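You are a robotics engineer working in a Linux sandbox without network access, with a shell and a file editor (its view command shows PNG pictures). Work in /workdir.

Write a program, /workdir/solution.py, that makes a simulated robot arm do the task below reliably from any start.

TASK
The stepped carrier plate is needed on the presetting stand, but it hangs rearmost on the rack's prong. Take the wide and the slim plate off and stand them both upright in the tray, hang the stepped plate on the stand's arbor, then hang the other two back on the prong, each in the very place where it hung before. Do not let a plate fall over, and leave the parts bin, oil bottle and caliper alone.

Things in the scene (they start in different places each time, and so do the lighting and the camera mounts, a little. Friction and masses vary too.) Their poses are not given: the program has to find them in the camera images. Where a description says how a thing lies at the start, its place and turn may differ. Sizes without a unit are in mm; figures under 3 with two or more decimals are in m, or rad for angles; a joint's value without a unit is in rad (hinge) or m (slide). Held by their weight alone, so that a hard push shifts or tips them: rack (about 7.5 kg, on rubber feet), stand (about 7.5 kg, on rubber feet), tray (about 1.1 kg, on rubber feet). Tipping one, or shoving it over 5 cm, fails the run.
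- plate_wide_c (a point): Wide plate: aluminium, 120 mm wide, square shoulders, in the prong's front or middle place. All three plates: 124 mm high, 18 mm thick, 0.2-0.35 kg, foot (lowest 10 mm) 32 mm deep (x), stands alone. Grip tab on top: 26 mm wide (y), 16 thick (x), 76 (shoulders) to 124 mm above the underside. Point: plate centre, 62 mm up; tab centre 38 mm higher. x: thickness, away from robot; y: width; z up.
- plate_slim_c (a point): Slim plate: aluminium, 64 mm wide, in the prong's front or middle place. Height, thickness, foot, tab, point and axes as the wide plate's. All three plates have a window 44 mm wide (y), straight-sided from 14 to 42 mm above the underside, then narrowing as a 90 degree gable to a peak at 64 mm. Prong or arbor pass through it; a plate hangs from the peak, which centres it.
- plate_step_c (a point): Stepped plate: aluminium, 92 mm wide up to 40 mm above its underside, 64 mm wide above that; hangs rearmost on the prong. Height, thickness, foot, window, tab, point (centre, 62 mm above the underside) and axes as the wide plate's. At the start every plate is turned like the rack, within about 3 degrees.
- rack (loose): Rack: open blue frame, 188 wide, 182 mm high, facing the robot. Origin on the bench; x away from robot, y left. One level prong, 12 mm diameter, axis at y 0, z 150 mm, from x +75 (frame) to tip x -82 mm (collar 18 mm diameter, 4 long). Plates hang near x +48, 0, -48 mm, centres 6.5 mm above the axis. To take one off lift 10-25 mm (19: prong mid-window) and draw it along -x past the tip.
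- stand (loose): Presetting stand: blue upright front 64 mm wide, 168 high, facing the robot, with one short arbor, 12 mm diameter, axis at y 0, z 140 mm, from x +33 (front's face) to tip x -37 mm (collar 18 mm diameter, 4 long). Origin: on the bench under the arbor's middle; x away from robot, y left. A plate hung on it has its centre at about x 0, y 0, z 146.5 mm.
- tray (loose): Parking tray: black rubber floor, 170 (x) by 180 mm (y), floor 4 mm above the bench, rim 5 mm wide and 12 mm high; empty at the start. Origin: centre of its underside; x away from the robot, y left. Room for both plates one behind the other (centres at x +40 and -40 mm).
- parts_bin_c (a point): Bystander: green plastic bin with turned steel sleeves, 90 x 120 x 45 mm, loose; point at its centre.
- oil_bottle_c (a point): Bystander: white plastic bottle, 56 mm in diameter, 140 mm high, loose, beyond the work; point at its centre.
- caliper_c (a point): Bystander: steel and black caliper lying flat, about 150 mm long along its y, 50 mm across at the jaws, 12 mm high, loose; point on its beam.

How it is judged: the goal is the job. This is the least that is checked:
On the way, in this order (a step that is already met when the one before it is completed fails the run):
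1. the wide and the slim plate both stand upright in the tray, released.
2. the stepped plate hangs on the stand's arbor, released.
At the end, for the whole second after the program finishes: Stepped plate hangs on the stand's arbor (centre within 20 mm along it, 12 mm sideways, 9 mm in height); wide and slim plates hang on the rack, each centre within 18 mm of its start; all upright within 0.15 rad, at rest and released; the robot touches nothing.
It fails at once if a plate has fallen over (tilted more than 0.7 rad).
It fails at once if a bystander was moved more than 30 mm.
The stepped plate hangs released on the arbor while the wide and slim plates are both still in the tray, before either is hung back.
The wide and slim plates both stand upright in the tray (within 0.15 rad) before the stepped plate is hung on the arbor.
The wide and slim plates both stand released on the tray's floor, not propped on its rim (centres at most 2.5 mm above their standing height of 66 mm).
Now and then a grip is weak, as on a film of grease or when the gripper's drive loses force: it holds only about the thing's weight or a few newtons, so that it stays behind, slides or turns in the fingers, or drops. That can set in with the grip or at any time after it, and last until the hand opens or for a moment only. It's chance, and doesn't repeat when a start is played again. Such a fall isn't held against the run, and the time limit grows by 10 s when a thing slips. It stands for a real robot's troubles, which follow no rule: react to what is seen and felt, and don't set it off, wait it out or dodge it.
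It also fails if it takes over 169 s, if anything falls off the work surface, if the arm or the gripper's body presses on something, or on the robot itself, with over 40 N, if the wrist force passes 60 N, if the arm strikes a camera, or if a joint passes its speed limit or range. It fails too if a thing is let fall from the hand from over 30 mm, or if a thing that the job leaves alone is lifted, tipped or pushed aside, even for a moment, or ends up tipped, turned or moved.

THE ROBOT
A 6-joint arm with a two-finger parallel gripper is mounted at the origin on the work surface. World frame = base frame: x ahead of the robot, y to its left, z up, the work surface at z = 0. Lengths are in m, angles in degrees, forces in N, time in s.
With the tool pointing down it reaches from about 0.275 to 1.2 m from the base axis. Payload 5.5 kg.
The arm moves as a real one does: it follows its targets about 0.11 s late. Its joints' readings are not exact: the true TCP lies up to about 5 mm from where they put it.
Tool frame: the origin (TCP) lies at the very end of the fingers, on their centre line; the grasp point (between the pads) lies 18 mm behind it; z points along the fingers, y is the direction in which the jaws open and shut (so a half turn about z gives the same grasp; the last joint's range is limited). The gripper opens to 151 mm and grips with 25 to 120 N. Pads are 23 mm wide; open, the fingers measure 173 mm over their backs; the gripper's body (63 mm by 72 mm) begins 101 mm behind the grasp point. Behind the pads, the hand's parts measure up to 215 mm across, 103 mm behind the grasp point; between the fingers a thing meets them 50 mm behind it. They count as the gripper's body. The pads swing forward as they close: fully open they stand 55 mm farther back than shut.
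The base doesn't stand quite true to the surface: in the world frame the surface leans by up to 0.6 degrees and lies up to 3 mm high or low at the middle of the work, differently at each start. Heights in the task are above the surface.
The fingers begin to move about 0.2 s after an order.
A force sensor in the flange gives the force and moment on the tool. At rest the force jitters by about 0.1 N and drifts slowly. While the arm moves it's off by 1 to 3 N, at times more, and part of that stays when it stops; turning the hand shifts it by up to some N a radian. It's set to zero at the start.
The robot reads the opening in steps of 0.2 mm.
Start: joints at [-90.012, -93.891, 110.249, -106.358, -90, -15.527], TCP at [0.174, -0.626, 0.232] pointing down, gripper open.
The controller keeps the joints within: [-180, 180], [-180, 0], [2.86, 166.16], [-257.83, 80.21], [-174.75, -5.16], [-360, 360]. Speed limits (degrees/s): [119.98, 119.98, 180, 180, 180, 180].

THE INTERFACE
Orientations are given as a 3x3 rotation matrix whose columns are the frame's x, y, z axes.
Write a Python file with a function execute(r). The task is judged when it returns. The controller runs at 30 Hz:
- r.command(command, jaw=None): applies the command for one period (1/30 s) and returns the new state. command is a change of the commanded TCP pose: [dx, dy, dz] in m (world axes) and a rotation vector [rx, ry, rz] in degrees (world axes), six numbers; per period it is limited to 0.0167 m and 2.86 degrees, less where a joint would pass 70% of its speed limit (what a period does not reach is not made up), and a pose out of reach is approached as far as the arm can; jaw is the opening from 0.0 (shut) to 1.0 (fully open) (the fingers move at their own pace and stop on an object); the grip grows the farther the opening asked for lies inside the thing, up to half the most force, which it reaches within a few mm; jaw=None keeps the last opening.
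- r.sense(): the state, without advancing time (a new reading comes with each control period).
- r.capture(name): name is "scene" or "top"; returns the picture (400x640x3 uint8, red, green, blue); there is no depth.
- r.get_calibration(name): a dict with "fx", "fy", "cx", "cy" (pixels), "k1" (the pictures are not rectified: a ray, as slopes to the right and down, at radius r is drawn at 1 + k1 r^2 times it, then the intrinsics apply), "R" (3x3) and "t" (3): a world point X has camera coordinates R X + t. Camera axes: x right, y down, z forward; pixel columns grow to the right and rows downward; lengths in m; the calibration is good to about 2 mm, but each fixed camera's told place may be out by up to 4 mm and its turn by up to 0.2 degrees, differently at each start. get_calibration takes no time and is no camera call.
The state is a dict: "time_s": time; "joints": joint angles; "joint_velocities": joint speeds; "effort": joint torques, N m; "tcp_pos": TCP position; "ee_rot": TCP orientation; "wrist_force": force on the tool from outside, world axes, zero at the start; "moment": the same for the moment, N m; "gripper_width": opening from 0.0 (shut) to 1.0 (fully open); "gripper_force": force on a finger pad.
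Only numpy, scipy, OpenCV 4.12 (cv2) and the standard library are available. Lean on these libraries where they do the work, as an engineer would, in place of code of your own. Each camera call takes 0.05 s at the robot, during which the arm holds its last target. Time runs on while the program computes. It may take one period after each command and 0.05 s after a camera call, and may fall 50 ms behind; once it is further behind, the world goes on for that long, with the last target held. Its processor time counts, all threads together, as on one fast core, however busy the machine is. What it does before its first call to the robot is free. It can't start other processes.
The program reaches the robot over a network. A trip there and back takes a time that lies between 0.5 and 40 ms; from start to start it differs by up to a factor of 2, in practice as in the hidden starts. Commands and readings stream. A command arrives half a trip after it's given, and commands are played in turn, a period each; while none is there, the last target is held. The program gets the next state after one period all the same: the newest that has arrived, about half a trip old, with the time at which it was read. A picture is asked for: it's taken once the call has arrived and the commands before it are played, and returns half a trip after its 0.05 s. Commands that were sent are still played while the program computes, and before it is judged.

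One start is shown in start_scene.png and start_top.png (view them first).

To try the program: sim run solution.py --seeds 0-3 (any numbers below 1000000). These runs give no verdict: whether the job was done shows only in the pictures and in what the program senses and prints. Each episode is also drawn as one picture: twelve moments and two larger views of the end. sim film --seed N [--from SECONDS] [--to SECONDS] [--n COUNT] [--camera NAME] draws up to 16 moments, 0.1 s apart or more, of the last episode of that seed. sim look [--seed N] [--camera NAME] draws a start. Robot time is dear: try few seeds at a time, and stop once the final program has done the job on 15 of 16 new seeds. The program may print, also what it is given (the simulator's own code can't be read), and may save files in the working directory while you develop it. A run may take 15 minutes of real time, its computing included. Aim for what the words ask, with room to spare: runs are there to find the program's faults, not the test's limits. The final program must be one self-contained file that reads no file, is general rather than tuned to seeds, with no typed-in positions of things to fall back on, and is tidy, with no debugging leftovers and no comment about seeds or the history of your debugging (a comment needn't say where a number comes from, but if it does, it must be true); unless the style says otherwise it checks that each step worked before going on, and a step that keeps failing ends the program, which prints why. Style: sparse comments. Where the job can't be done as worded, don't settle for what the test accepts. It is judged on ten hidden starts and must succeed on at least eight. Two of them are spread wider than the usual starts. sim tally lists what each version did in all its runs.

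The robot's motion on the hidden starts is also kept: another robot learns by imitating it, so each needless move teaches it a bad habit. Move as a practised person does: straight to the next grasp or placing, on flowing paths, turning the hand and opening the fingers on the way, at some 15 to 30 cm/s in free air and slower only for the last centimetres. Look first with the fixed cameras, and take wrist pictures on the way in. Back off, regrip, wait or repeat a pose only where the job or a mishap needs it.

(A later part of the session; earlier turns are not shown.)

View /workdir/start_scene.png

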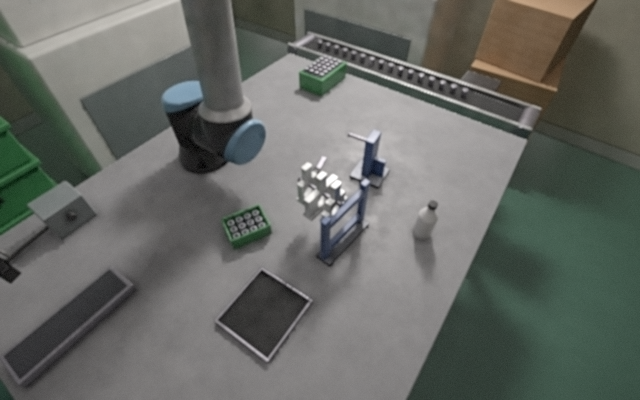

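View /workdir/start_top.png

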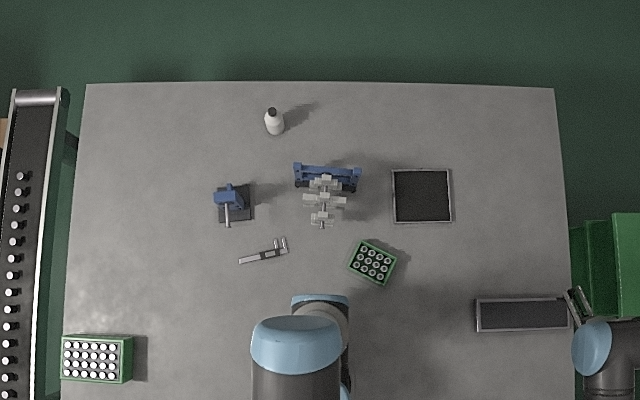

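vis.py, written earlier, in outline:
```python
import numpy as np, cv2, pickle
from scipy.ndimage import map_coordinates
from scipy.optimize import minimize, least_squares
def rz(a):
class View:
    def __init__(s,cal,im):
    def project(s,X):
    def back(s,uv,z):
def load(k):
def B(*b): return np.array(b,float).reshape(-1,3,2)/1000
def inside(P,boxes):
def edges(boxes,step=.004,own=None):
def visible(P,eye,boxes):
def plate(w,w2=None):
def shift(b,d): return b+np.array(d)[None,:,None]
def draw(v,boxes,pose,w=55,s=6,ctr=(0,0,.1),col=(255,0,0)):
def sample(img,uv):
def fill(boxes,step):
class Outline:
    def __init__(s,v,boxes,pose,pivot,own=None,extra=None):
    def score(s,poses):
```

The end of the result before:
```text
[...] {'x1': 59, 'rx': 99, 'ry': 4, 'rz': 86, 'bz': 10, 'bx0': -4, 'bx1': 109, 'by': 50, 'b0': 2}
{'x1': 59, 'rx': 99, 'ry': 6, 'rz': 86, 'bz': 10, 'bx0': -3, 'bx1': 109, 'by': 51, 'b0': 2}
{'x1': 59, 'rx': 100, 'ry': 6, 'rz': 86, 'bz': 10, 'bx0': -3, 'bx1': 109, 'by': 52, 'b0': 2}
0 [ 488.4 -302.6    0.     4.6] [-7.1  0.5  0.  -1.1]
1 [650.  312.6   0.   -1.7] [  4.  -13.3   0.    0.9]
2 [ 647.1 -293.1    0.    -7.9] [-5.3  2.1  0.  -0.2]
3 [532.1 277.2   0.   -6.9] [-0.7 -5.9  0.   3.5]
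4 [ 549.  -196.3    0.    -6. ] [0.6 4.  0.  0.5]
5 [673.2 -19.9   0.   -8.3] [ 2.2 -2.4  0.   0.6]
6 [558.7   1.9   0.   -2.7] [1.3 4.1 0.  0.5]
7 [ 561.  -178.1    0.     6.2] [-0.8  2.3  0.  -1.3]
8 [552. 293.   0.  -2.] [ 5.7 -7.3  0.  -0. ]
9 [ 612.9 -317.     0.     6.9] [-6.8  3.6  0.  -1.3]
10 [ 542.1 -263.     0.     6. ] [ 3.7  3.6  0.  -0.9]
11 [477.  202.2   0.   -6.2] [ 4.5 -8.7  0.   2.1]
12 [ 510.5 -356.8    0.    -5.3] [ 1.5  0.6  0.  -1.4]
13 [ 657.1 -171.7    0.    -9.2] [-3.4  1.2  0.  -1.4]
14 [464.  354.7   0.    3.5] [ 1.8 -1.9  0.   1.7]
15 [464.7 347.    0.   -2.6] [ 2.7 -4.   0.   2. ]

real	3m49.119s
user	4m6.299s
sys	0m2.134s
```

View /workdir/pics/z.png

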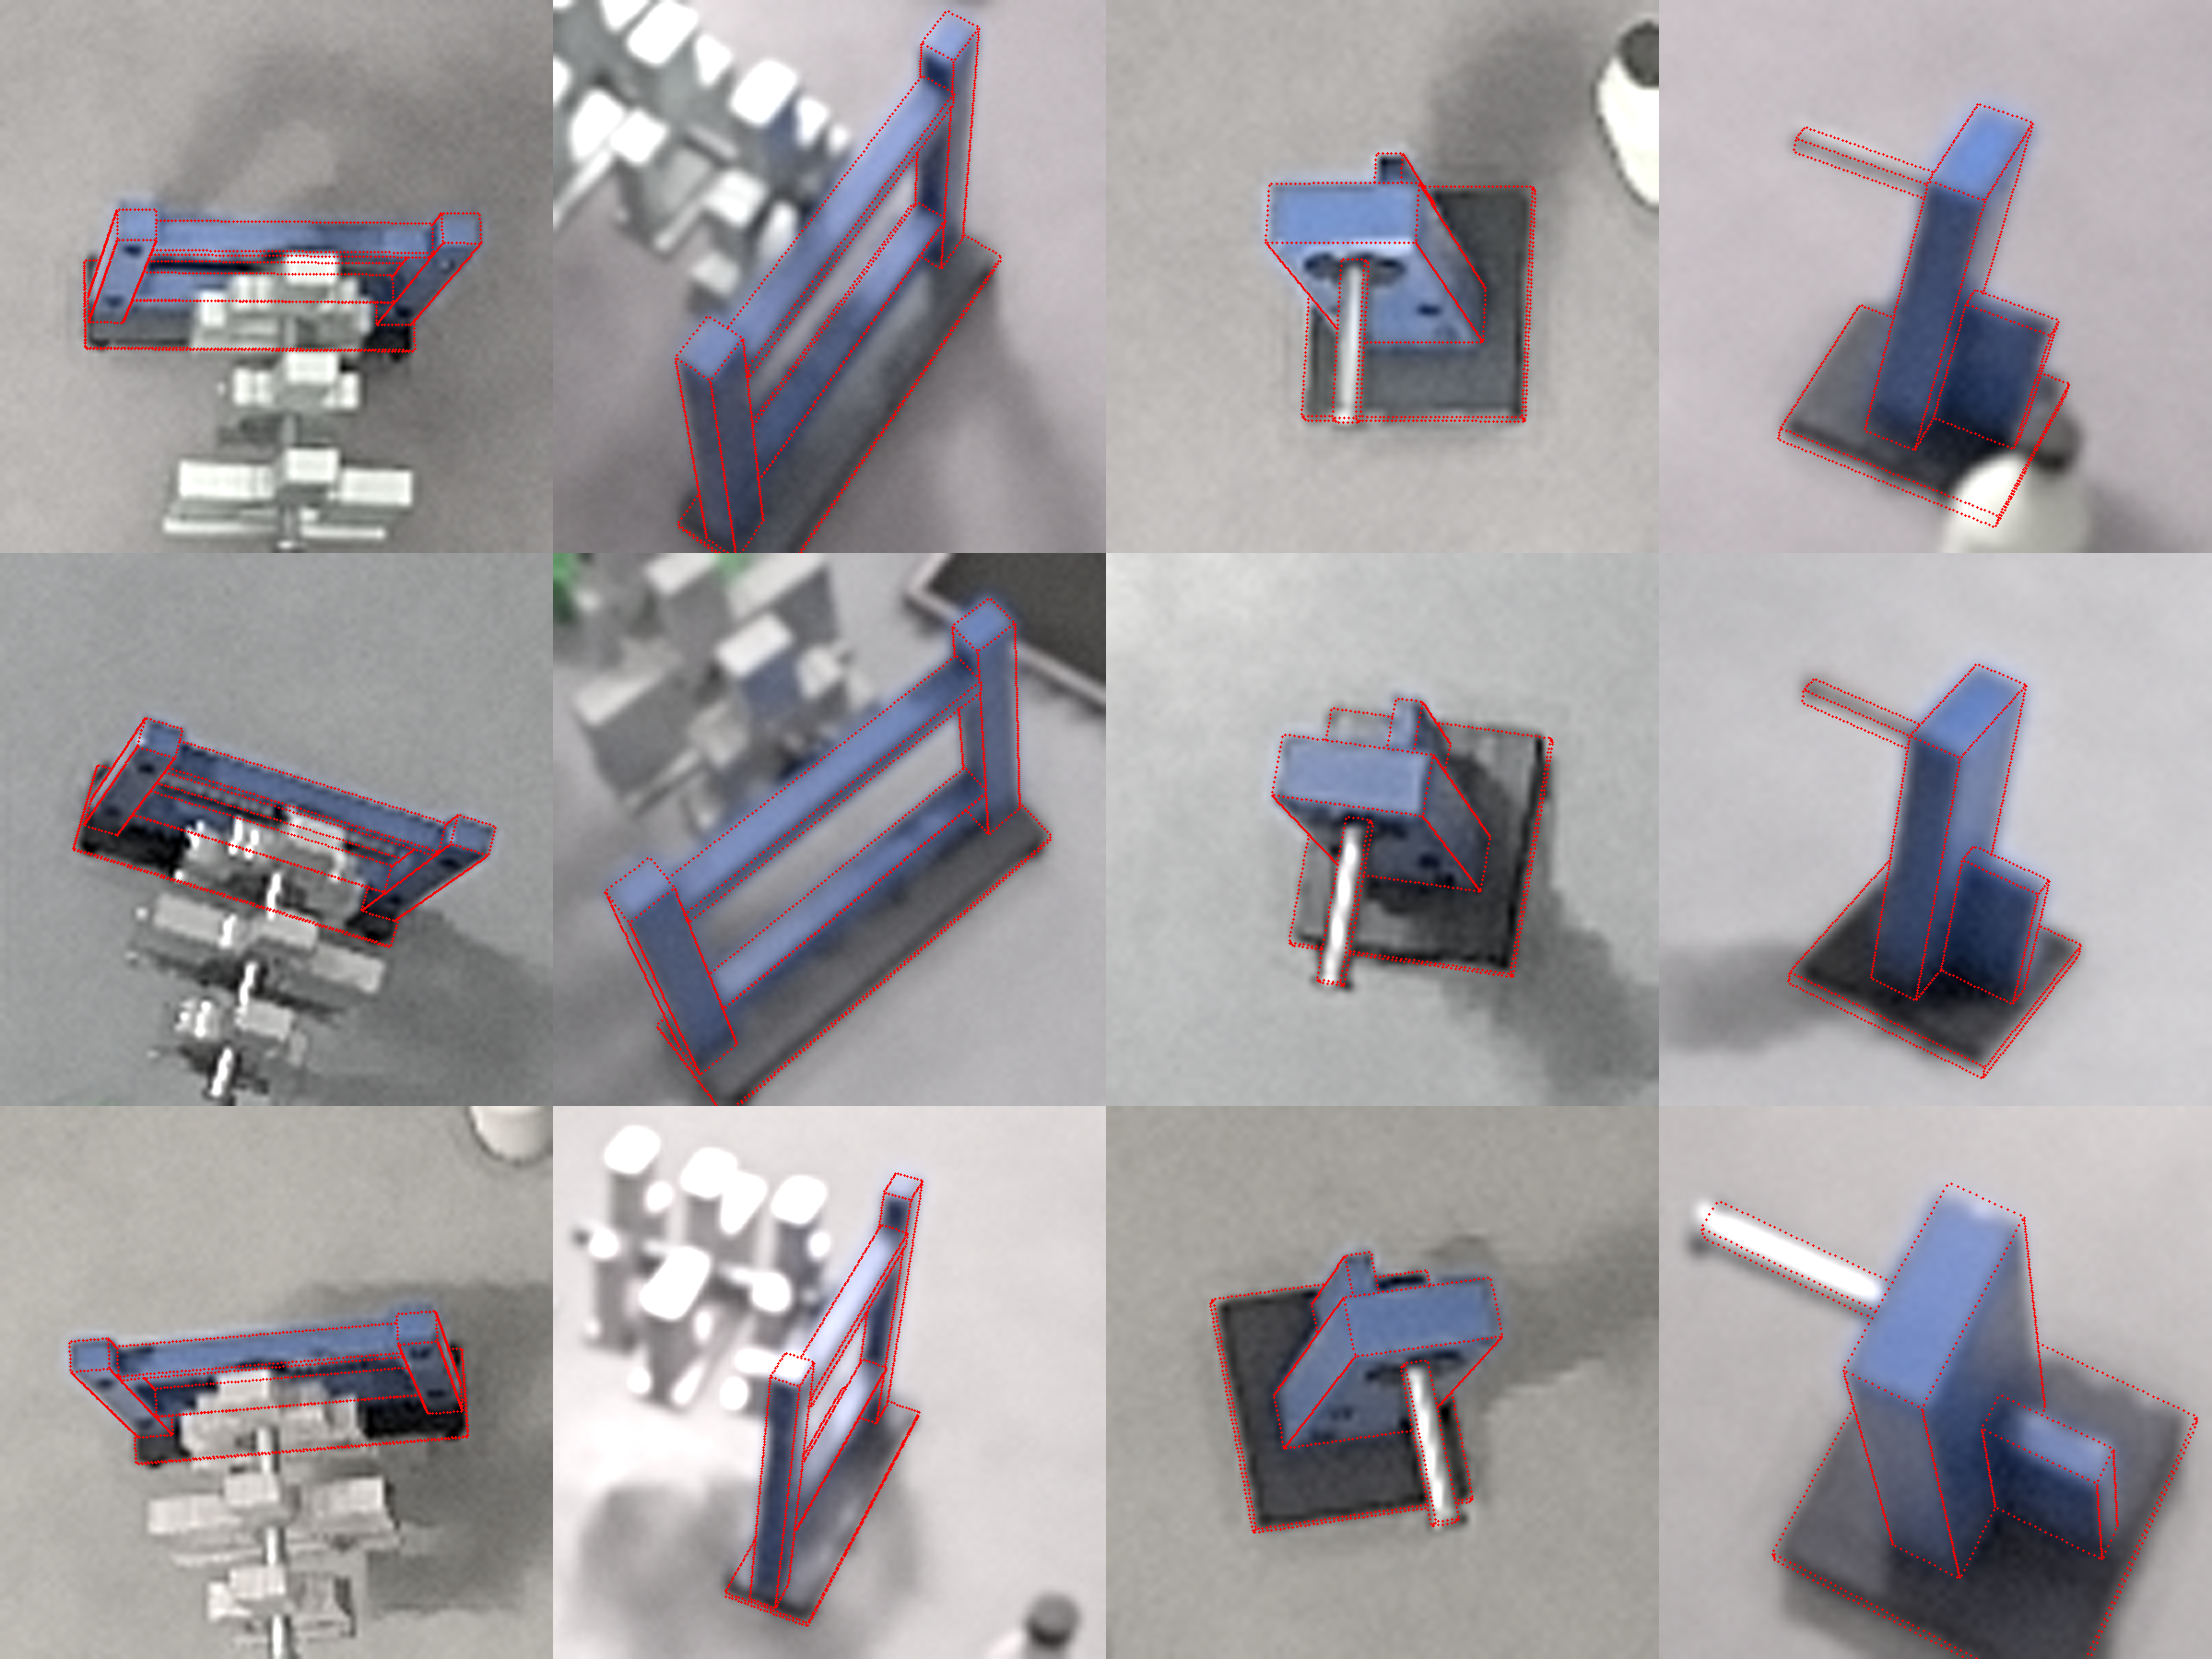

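```bash
cd /workdir; cat >> vis.py <<'E'
from graphlib import TopologicalSorter
def faces(boxes,eye):
    lo,hi=boxes[:,:,0],boxes[:,:,1]
    below=hi[:,None]<=lo[None]+1e-6
    hides=(below&(eye<hi)[:,None])|(below.transpose(1,0,2)&(eye>lo)[:,None])
    apart=below|below.transpose(1,0,2)
    hides=(hides==apart).all(2)&apart.any(2)
    order=list(TopologicalSorter({i:np.flatnonzero(h) for i,h in enumerate(hides)}).static_order())
    return [(i,a,s) for i in order for a in range(3) for s in (0,1) if (eye[a]-boxes[i,a,s])*(2*s-1)>0]
def quads(boxes,F):
    Q=np.empty((len(F),4,3))
    for q,(i,a,s) in zip(Q,F):
        u,v=(a+1)%3,(a+2)%3
        q[:,a]=boxes[i,a,s]; q[:,u]=boxes[i,u,[0,1,1,0]]; q[:,v]=boxes[i,v,[0,0,1,1]]
    return Q
SS=4
class Match:
    def __init__(s,v,boxes,pose,blur):
        s.v=v; s.blur=blur
        R=rz(pose[3]); s.F=faces(boxes,(v.eye-pose[:3])@R)
        uv=s.uv(boxes,pose).reshape(-1,2)
        s.o=np.maximum(np.floor(uv.min(0))-7,0).astype(int); e=np.minimum(np.ceil(uv.max(0))+8,[640,400]).astype(int)
        s.size=e-s.o; s.im=v.im[s.o[1]:e[1],s.o[0]:e[0]]
        ids=s.ids(boxes,pose); n=len(s.F)+1; w,h=s.size
        pix=(np.arange(h*SS)[:,None]//SS*w+np.arange(w*SS)//SS)
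        cov=np.bincount((pix*n+ids).ravel(),minlength=h*w*n).reshape(h,w,n).astype(np.float32)/SS**2
        cov=cv2.GaussianBlur(cov,(0,0),blur)
        free=np.float32(cov[...,0]>.97)[...,None]
        num=sum(k*cv2.GaussianBlur(np.dstack([s.im*free,free]),(0,0),sg) for sg,k in ((1.5,1),(8,.02)))
        s.bg=num[...,:3]/(num[...,3:]+1e-9)
        s.mask=cv2.dilate(np.uint8(cov[...,0]<.9),np.ones((3,3)))>0
        A=cov[s.mask][:,1:]; b=(s.im-cov[...,:1]*s.bg)[s.mask]
        col=np.linalg.solve(A.T@A+.2*np.eye(n-1),A.T@b+.2*s.im[s.mask].mean(0))
        s.lut=np.zeros((256,1,4),np.uint8); s.lut[1:n,0,:3]=np.clip(col,0,255); s.lut[0,0,3]=255
    def uv(s,boxes,pose): return s.v.project(quads(boxes,s.F)@rz(pose[3]).T+pose[:3])
    def ids(s,boxes,pose):
        ids=np.zeros(s.size[::-1]*SS,np.uint8)
        for k,q in enumerate(np.int32(np.round(((s.uv(boxes,pose)-s.o+.5)*SS-.5)*16))):
            cv2.fillConvexPoly(ids,q,k+1,shift=4)
        return ids
    def render(s,boxes,pose):
        c=cv2.LUT(cv2.merge([s.ids(boxes,pose)]*4),s.lut)
        c=cv2.GaussianBlur(np.float32(cv2.resize(c,tuple(s.size),interpolation=cv2.INTER_AREA)),(0,0),s.blur)
        return c[...,:3]+c[...,3:]/255*s.bg
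    def res(s,boxes,pose): return (s.render(boxes,pose)-s.im)[s.mask]
def normal(v,f,x,steps,blur):
    m=Match(v,*f(x),blur); r=m.res(*f(x))
    J=np.stack([(m.res(*f(x+d))-m.res(*f(x-d))).ravel()/2/d.sum() for d in np.diag(steps)],1)
    w=np.repeat(1/(1+(r*r).mean(1)/12**2),3)
    return (J.T*w)@J,(J.T*w)@r.ravel(),np.log1p((r*r).mean(1)/144).mean()
E
cat > t3.py <<'E'
from vis import *
import time,sys
idx=int(sys.argv[1])
cv2.setNumThreads(1)
ps=pickle.load(open('fit%d.pk'%idx,'rb'))[0]
WIDE_FRONT={1,5,8,10,11,13,14}
def rack(d,k,xs):
    w=(64,120) if k in WIDE_FRONT else (120,64)
    return np.vstack([B(d['px0'],d['px1'],-d['pw'],-d['py'],d['bz'],182, d['px0'],d['px1'],d['py'],d['pw'],d['bz'],182, d['ux0'],d['ux1'],-d['py'],d['py'],d['uz0'],d['uz1'], d['ux0'],d['ux1'],-d['py'],d['py'],d['lz0'],d['lz1'], d['bx0'],d['bx1'],-d['by'],d['by'],1,d['bz']),
      shift(plate(92,64),((48+xs[0])/1000,0,.0945)),shift(plate(w[0]),(xs[1]/1000,0,.0945)),shift(plate(w[1]),((xs[2]-48)/1000,0,.0945)), B(-82,-57+xs[2],-5,5,147.5,156)])
def stand(d,k,xs):
    return B(33,d['x1'],-d['w'],d['w'],d['bz'],168, d['x1'],d['rx'],-d['ry'],d['ry'],d['bz'],d['rz'], d['bx0'],d['bx1'],-d['by'],d['by'],1,d['bz'], d['ax'],33,-5,5,135,145)
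dr=dict(px0=75,px1=95,py=74,pw=94,bz=10,ux0=76,ux1=94,uz0=140,uz1=160,lz0=40,lz1=58,bx0=62,bx1=114,by=96)
ds=dict(x1=59,w=32,rx=100,ry=6,rz=86,bz=10,bx0=-3,bx1=109,by=50,ax=-37)
f,d=((rack,dr),(stand,ds))[idx]; keys=list(d); D=np.array([d[k] for k in keys],float)
V=[load(k) for k in range(16)]
X={kj:np.r_[p[0]*1000,p[1]*1000,np.degrees(p[3]),np.zeros(3*(idx==0))] for kj,p in ps.items()}
nl=3+3*(idx==0)
def mk(k):
    return lambda x:(f(dict(zip(keys,x[nl:])),k,x[3:6]),np.array([x[0]/1000,x[1]/1000,0,np.radians(x[2])]))
BL=(.5,1.0)
for it in range(10):
    HH=np.eye(len(D))*300;G=0;keep={};cs=[]
    for (k,j),x in X.items():
        H,g,c=normal(V[k][j],mk(k),np.r_[x,D],np.r_[1,1,.5,np.ones(nl-3+len(D))],BL[j]); cs.append(c)
        Hi=np.linalg.inv(H[:nl,:nl]+np.eye(nl)*50); C=H[:nl,nl:]
        HH=HH+H[nl:,nl:]-C.T@Hi@C; G=G+g[nl:]-C.T@Hi@g[:nl]; keep[k,j]=(Hi,C,g[:nl])
    dD=-1.5*np.linalg.solve(HH,G)*(it>1); D+=dD
    for kj,(Hi,C,g) in keep.items(): X[kj]=X[kj]-Hi@(1.5*g+C@dD)
    print(np.mean(cs).round(4),dict(zip(keys,D.round(1).tolist())),flush=True)
np.set_printoptions(suppress=True,linewidth=150)
for k in range(16): print(k,X[k,0].round(1),(X[k,1]-X[k,0]).round(1))
for j in (0,1):
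  for b in (.3,.5,.7,1,1.3): print(j,b,np.mean([np.abs(Match(V[k][j],*mk(k)(np.r_[X[k,j],D]),b).res(*mk(k)(np.r_[X[k,j],D]))).mean() for k in range(16)]))
rows=[]
for k in (1,3,9,14):
    r=[]
    for j in (0,1):
        a=mk(k)(np.r_[X[k,j],D]); m=Match(V[k][j],*a,BL[j])
        r+=[cv2.resize(np.clip(i*1.2,0,255),(450,450),interpolation=cv2.INTER_CUBIC) for i in (m.im,m.render(*a))]
    rows.append(np.hstack(r))
cv2.imwrite('pics/r%d.png'%idx,np.clip(np.vstack(rows)[:,:,::-1],0,255).astype(np.uint8))
pickle.dump((X,D),open('rc%d.pk'%idx,'wb'))
E
export OMP_NUM_THREADS=1; python3 t3.py 0 > o0 2>&1 & python3 t3.py 1 > o1 2>&1; wait; cat o0 o1
```

View /workdir/pics/r0.png

```text
0.6858 {'px0': 75.0, 'px1': 95.0, 'py': 74.0, 'pw': 94.0, 'bz': 10.0, 'ux0': 76.0, 'ux1': 94.0, 'uz0': 140.0, 'uz1': 160.0, 'lz0': 40.0, 'lz1': 58.0, 'bx0': 62.0, 'bx1': 114.0, 'by': 96.0}
0.6461 {'px0': 75.0, 'px1': 95.0, 'py': 74.0, 'pw': 94.0, 'bz': 10.0, 'ux0': 76.0, 'ux1': 94.0, 'uz0': 140.0, 'uz1': 160.0, 'lz0': 40.0, 'lz1': 58.0, 'bx0': 62.0, 'bx1': 114.0, 'by': 96.0}
0.6213 {'px0': 76.4, 'px1': 93.7, 'py': 73.7, 'pw': 93.1, 'bz': 10.8, 'ux0': 76.5, 'ux1': 93.1, 'uz0': 142.2, 'uz1': 159.2, 'lz0': 37.8, 'lz1': 56.4, 'bx0': 61.9, 'bx1': 113.4, 'by': 95.3}
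0.5823 {'px0': 77.3, 'px1': 93.0, 'py': 73.3, 'pw': 92.9, 'bz': 11.4, 'ux0': 76.8, 'ux1': 92.9, 'uz0': 142.7, 'uz1': 159.0, 'lz0': 36.4, 'lz1': 55.0, 'bx0': 62.1, 'bx1': 113.2, 'by': 95.0}
0.564 {'px0': 77.5, 'px1': 92.1, 'py': 72.9, 'pw': 93.0, 'bz': 11.9, 'ux0': 76.7, 'ux1': 92.5, 'uz0': 143.2, 'uz1': 159.0, 'lz0': 35.7, 'lz1': 54.3, 'bx0': 62.1, 'bx1': 112.7, 'by': 94.8}
0.5544 {'px0': 77.7, 'px1': 91.7, 'py': 72.7, 'pw': 93.1, 'bz': 12.3, 'ux0': 76.6, 'ux1': 92.4, 'uz0': 143.9, 'uz1': 159.0, 'lz0': 35.6, 'lz1': 53.7, 'bx0': 62.2, 'bx1': 112.4, 'by': 94.7}
0.551 {'px0': 77.9, 'px1': 91.6, 'py': 72.6, 'pw': 93.2, 'bz': 12.6, 'ux0': 76.6, 'ux1': 92.5, 'uz0': 144.2, 'uz1': 158.9, 'lz0': 35.1, 'lz1': 53.3, 'bx0': 62.4, 'bx1': 112.4, 'by': 94.6}
0.5487 {'px0': 77.9, 'px1': 91.5, 'py': 72.5, 'pw': 93.2, 'bz': 12.8, 'ux0': 76.6, 'ux1': 92.5, 'uz0': 144.5, 'uz1': 158.8, 'lz0': 34.9, 'lz1': 53.0, 'bx0': 62.5, 'bx1': 112.2, 'by': 94.6}
0.5477 {'px0': 77.7, 'px1': 91.1, 'py': 72.4, 'pw': 93.2, 'bz': 12.9, 'ux0': 76.2, 'ux1': 92.3, 'uz0': 144.8, 'uz1': 158.7, 'lz0': 34.7, 'lz1': 52.7, 'bx0': 62.3, 'bx1': 111.9, 'by': 94.5}
0.5472 {'px0': 77.7, 'px1': 91.0, 'py': 72.4, 'pw': 93.2, 'bz': 13.0, 'ux0': 76.1, 'ux1': 92.2, 'uz0': 144.9, 'uz1': 158.6, 'lz0': 34.3, 'lz1': 52.6, 'bx0': 62.3, 'bx1': 111.8, 'by': 94.5}
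0 [551.6 395.  -12.9  -0.2  -0.8  -2.5] [-8.8  8.1 -0.5 -2.4 -1.8 -5.1]
1 [ 553.8 -209.6   -3.     3.8    1.7    0. ] [ 5.9 -9.4 -0.3 -1.3 -1.2 -1.4]
2 [530.4   1.7 -19.5   2.   -0.2  -1.5] [-5.4 -0.2  0.2 -0.7  2.7  2.5]
3 [ 517.9 -283.9  -16.6    0.4    0.     0.1] [0.3 0.3 0.7 0.7 1.3 2.8]
4 [524.   97.9  21.6   0.5   0.7   1.8] [-2.3  6.3 -0.2  3.3 -0.8  0.6]
5 [544.2 304.5 -15.9   3.    0.2  -1.4] [-1.9 -1.   0.2 -1.2  2.5 -1.9]
6 [494.4 199.1  11.5   2.4   1.7  -2.5] [1.2 3.7 0.  1.4 0.7 0.6]
7 [644.6 181.1 -11.9   0.4   0.4  -3.3] [-1.3  3.3 -0.2  1.1  1.6  2.7]
8 [551.9 -33.   -2.7   1.1   1.7  -1.5] [ 5.8 -4.   0.3 -0.7  0.4  1.3]
9 [502.6 204.3   4.1   3.3  -0.6   2.2] [-6.5  0.6  0.3 -0.8  1.6  0.6]
10 [554.5 281.1  -3.9   2.6   2.5   1.1] [ 2.   5.1  0.2 -0.5 -2.4 -1.9]
11 [646.9  48.9 -11.2  -0.   -0.2  -2.3] [ 2.3 -4.7  0.3 -0.3  0.5  0.6]
12 [600.4 303.3  13.8  -0.7   0.6  -0.1] [ 1.5 -6.7 -0.  -0.1  1.1  2.6]
13 [505.7 319.7  13.1   1.2  -1.4   0.1] [-4.3 -2.6 -0.1 -0.4  0.6  0.5]
14 [ 524.  -240.9   15.7    0.6    1.8   -1.2] [-0.2 -1.2  0.3  0.6  2.8  0.9]
15 [544.8 -99.8  -6.5   2.4  -1.3   0.5] [ 2.3 -5.9  0.   1.7  2.1  4. ]
0 0.3 13.379961
0 0.5 13.40133
0 0.7 13.531059
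0 1 14.368673
0 1.3 15.0849085
1 0.3 8.296324
1 0.5 7.5484505
1 0.7 6.7913866
1 1 6.699654
1 1.3 7.091456
0.5643 {'x1': 59.0, 'w': 32.0, 'rx': 100.0, 'ry': 6.0, 'rz': 86.0, 'bz': 10.0, 'bx0': -3.0, 'bx1': 109.0, 'by': 50.0, 'ax': -37.0}
0.5515 {'x1': 59.0, 'w': 32.0, 'rx': 100.0, 'ry': 6.0, 'rz': 86.0, 'bz': 10.0, 'bx0': -3.0, 'bx1': 109.0, 'by': 50.0, 'ax': -37.0}
0.5486 {'x1': 59.6, 'w': 30.5, 'rx': 100.8, 'ry': 6.3, 'rz': 84.6, 'bz': 10.0, 'bx0': -2.1, 'bx1': 109.4, 'by': 49.9, 'ax': -37.3}
0.5342 {'x1': 59.7, 'w': 30.0, 'rx': 101.2, 'ry': 6.4, 'rz': 84.0, 'bz': 10.3, 'bx0': -1.6, 'bx1': 109.5, 'by': 49.8, 'ax': -37.4}
0.5313 {'x1': 59.8, 'w': 29.9, 'rx': 101.3, 'ry': 6.5, 'rz': 83.6, 'bz': 10.5, 'bx0': -1.4, 'bx1': 109.4, 'by': 49.8, 'ax': -37.7}
0.5307 {'x1': 59.9, 'w': 29.8, 'rx': 101.4, 'ry': 6.5, 'rz': 83.5, 'bz': 10.8, 'bx0': -1.1, 'bx1': 109.5, 'by': 49.7, 'ax': -37.8}
0.5306 {'x1': 59.9, 'w': 29.8, 'rx': 101.4, 'ry': 6.5, 'rz': 83.4, 'bz': 11.2, 'bx0': -0.9, 'bx1': 109.4, 'by': 49.6, 'ax': -37.7}
0.5301 {'x1': 59.9, 'w': 29.7, 'rx': 101.5, 'ry': 6.6, 'rz': 83.3, 'bz': 11.3, 'bx0': -0.7, 'bx1': 109.4, 'by': 49.6, 'ax': -37.7}
0.5297 {'x1': 59.9, 'w': 29.7, 'rx': 101.5, 'ry': 6.6, 'rz': 83.3, 'bz': 11.6, 'bx0': -0.5, 'bx1': 109.3, 'by': 49.5, 'ax': -37.6}
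0.5288 {'x1': 59.9, 'w': 29.7, 'rx': 101.4, 'ry': 6.6, 'rz': 83.4, 'bz': 11.8, 'bx0': -0.4, 'bx1': 109.2, 'by': 49.5, 'ax': -37.7}
0 [ 487.3 -301.6    3.6] [-7.2  0.1 -1.1]
1 [647.9 311.9  -1. ] [  4.9 -19.5   2.9]
2 [ 646.1 -291.7   -8.1] [-4.7 -1.4  0.1]
3 [531.3 277.2  -6.1] [ 0.3 -6.8  1.9]
4 [ 548.3 -196.1   -6.3] [0.2 4.2 0.5]
5 [671.  -19.9  -8. ] [ 2.9 -2.5  1.1]
6 [557.8   2.   -2.8] [1.8 4.  0.1]
7 [ 559.9 -177.3    5.4] [-1.   1.6  0.2]
8 [550.9 292.2  -1.9] [ 6.2 -8.3  1. ]
9 [ 611.1 -315.7    6.6] [-5.3  0.6 -0.8]
10 [ 541.3 -263.     5.2] [ 3.3  3.9 -0.5]
11 [476.2 202.5  -6.2] [ 4.6 -7.3  0.7]
12 [ 509.8 -356.2   -6.1] [ 2.2 -1.7 -0.2]
13 [ 655.6 -170.7   -8.7] [-2.8 -1.7 -0.2]
14 [463.3 353.3   4.2] [ 0.6  1.5 -0. ]
15 [464.2 345.7  -1.7] [ 2.7 -1.8 -0.2]
0 0.3 10.474206
0 0.5 10.336626
0 0.7 10.2946
0 1 11.004866
0 1.3 11.704918
1 0.3 10.837794
1 0.5 10.170521
1 0.7 9.384277
1 1 8.9186325
1 1.3 8.83065
```

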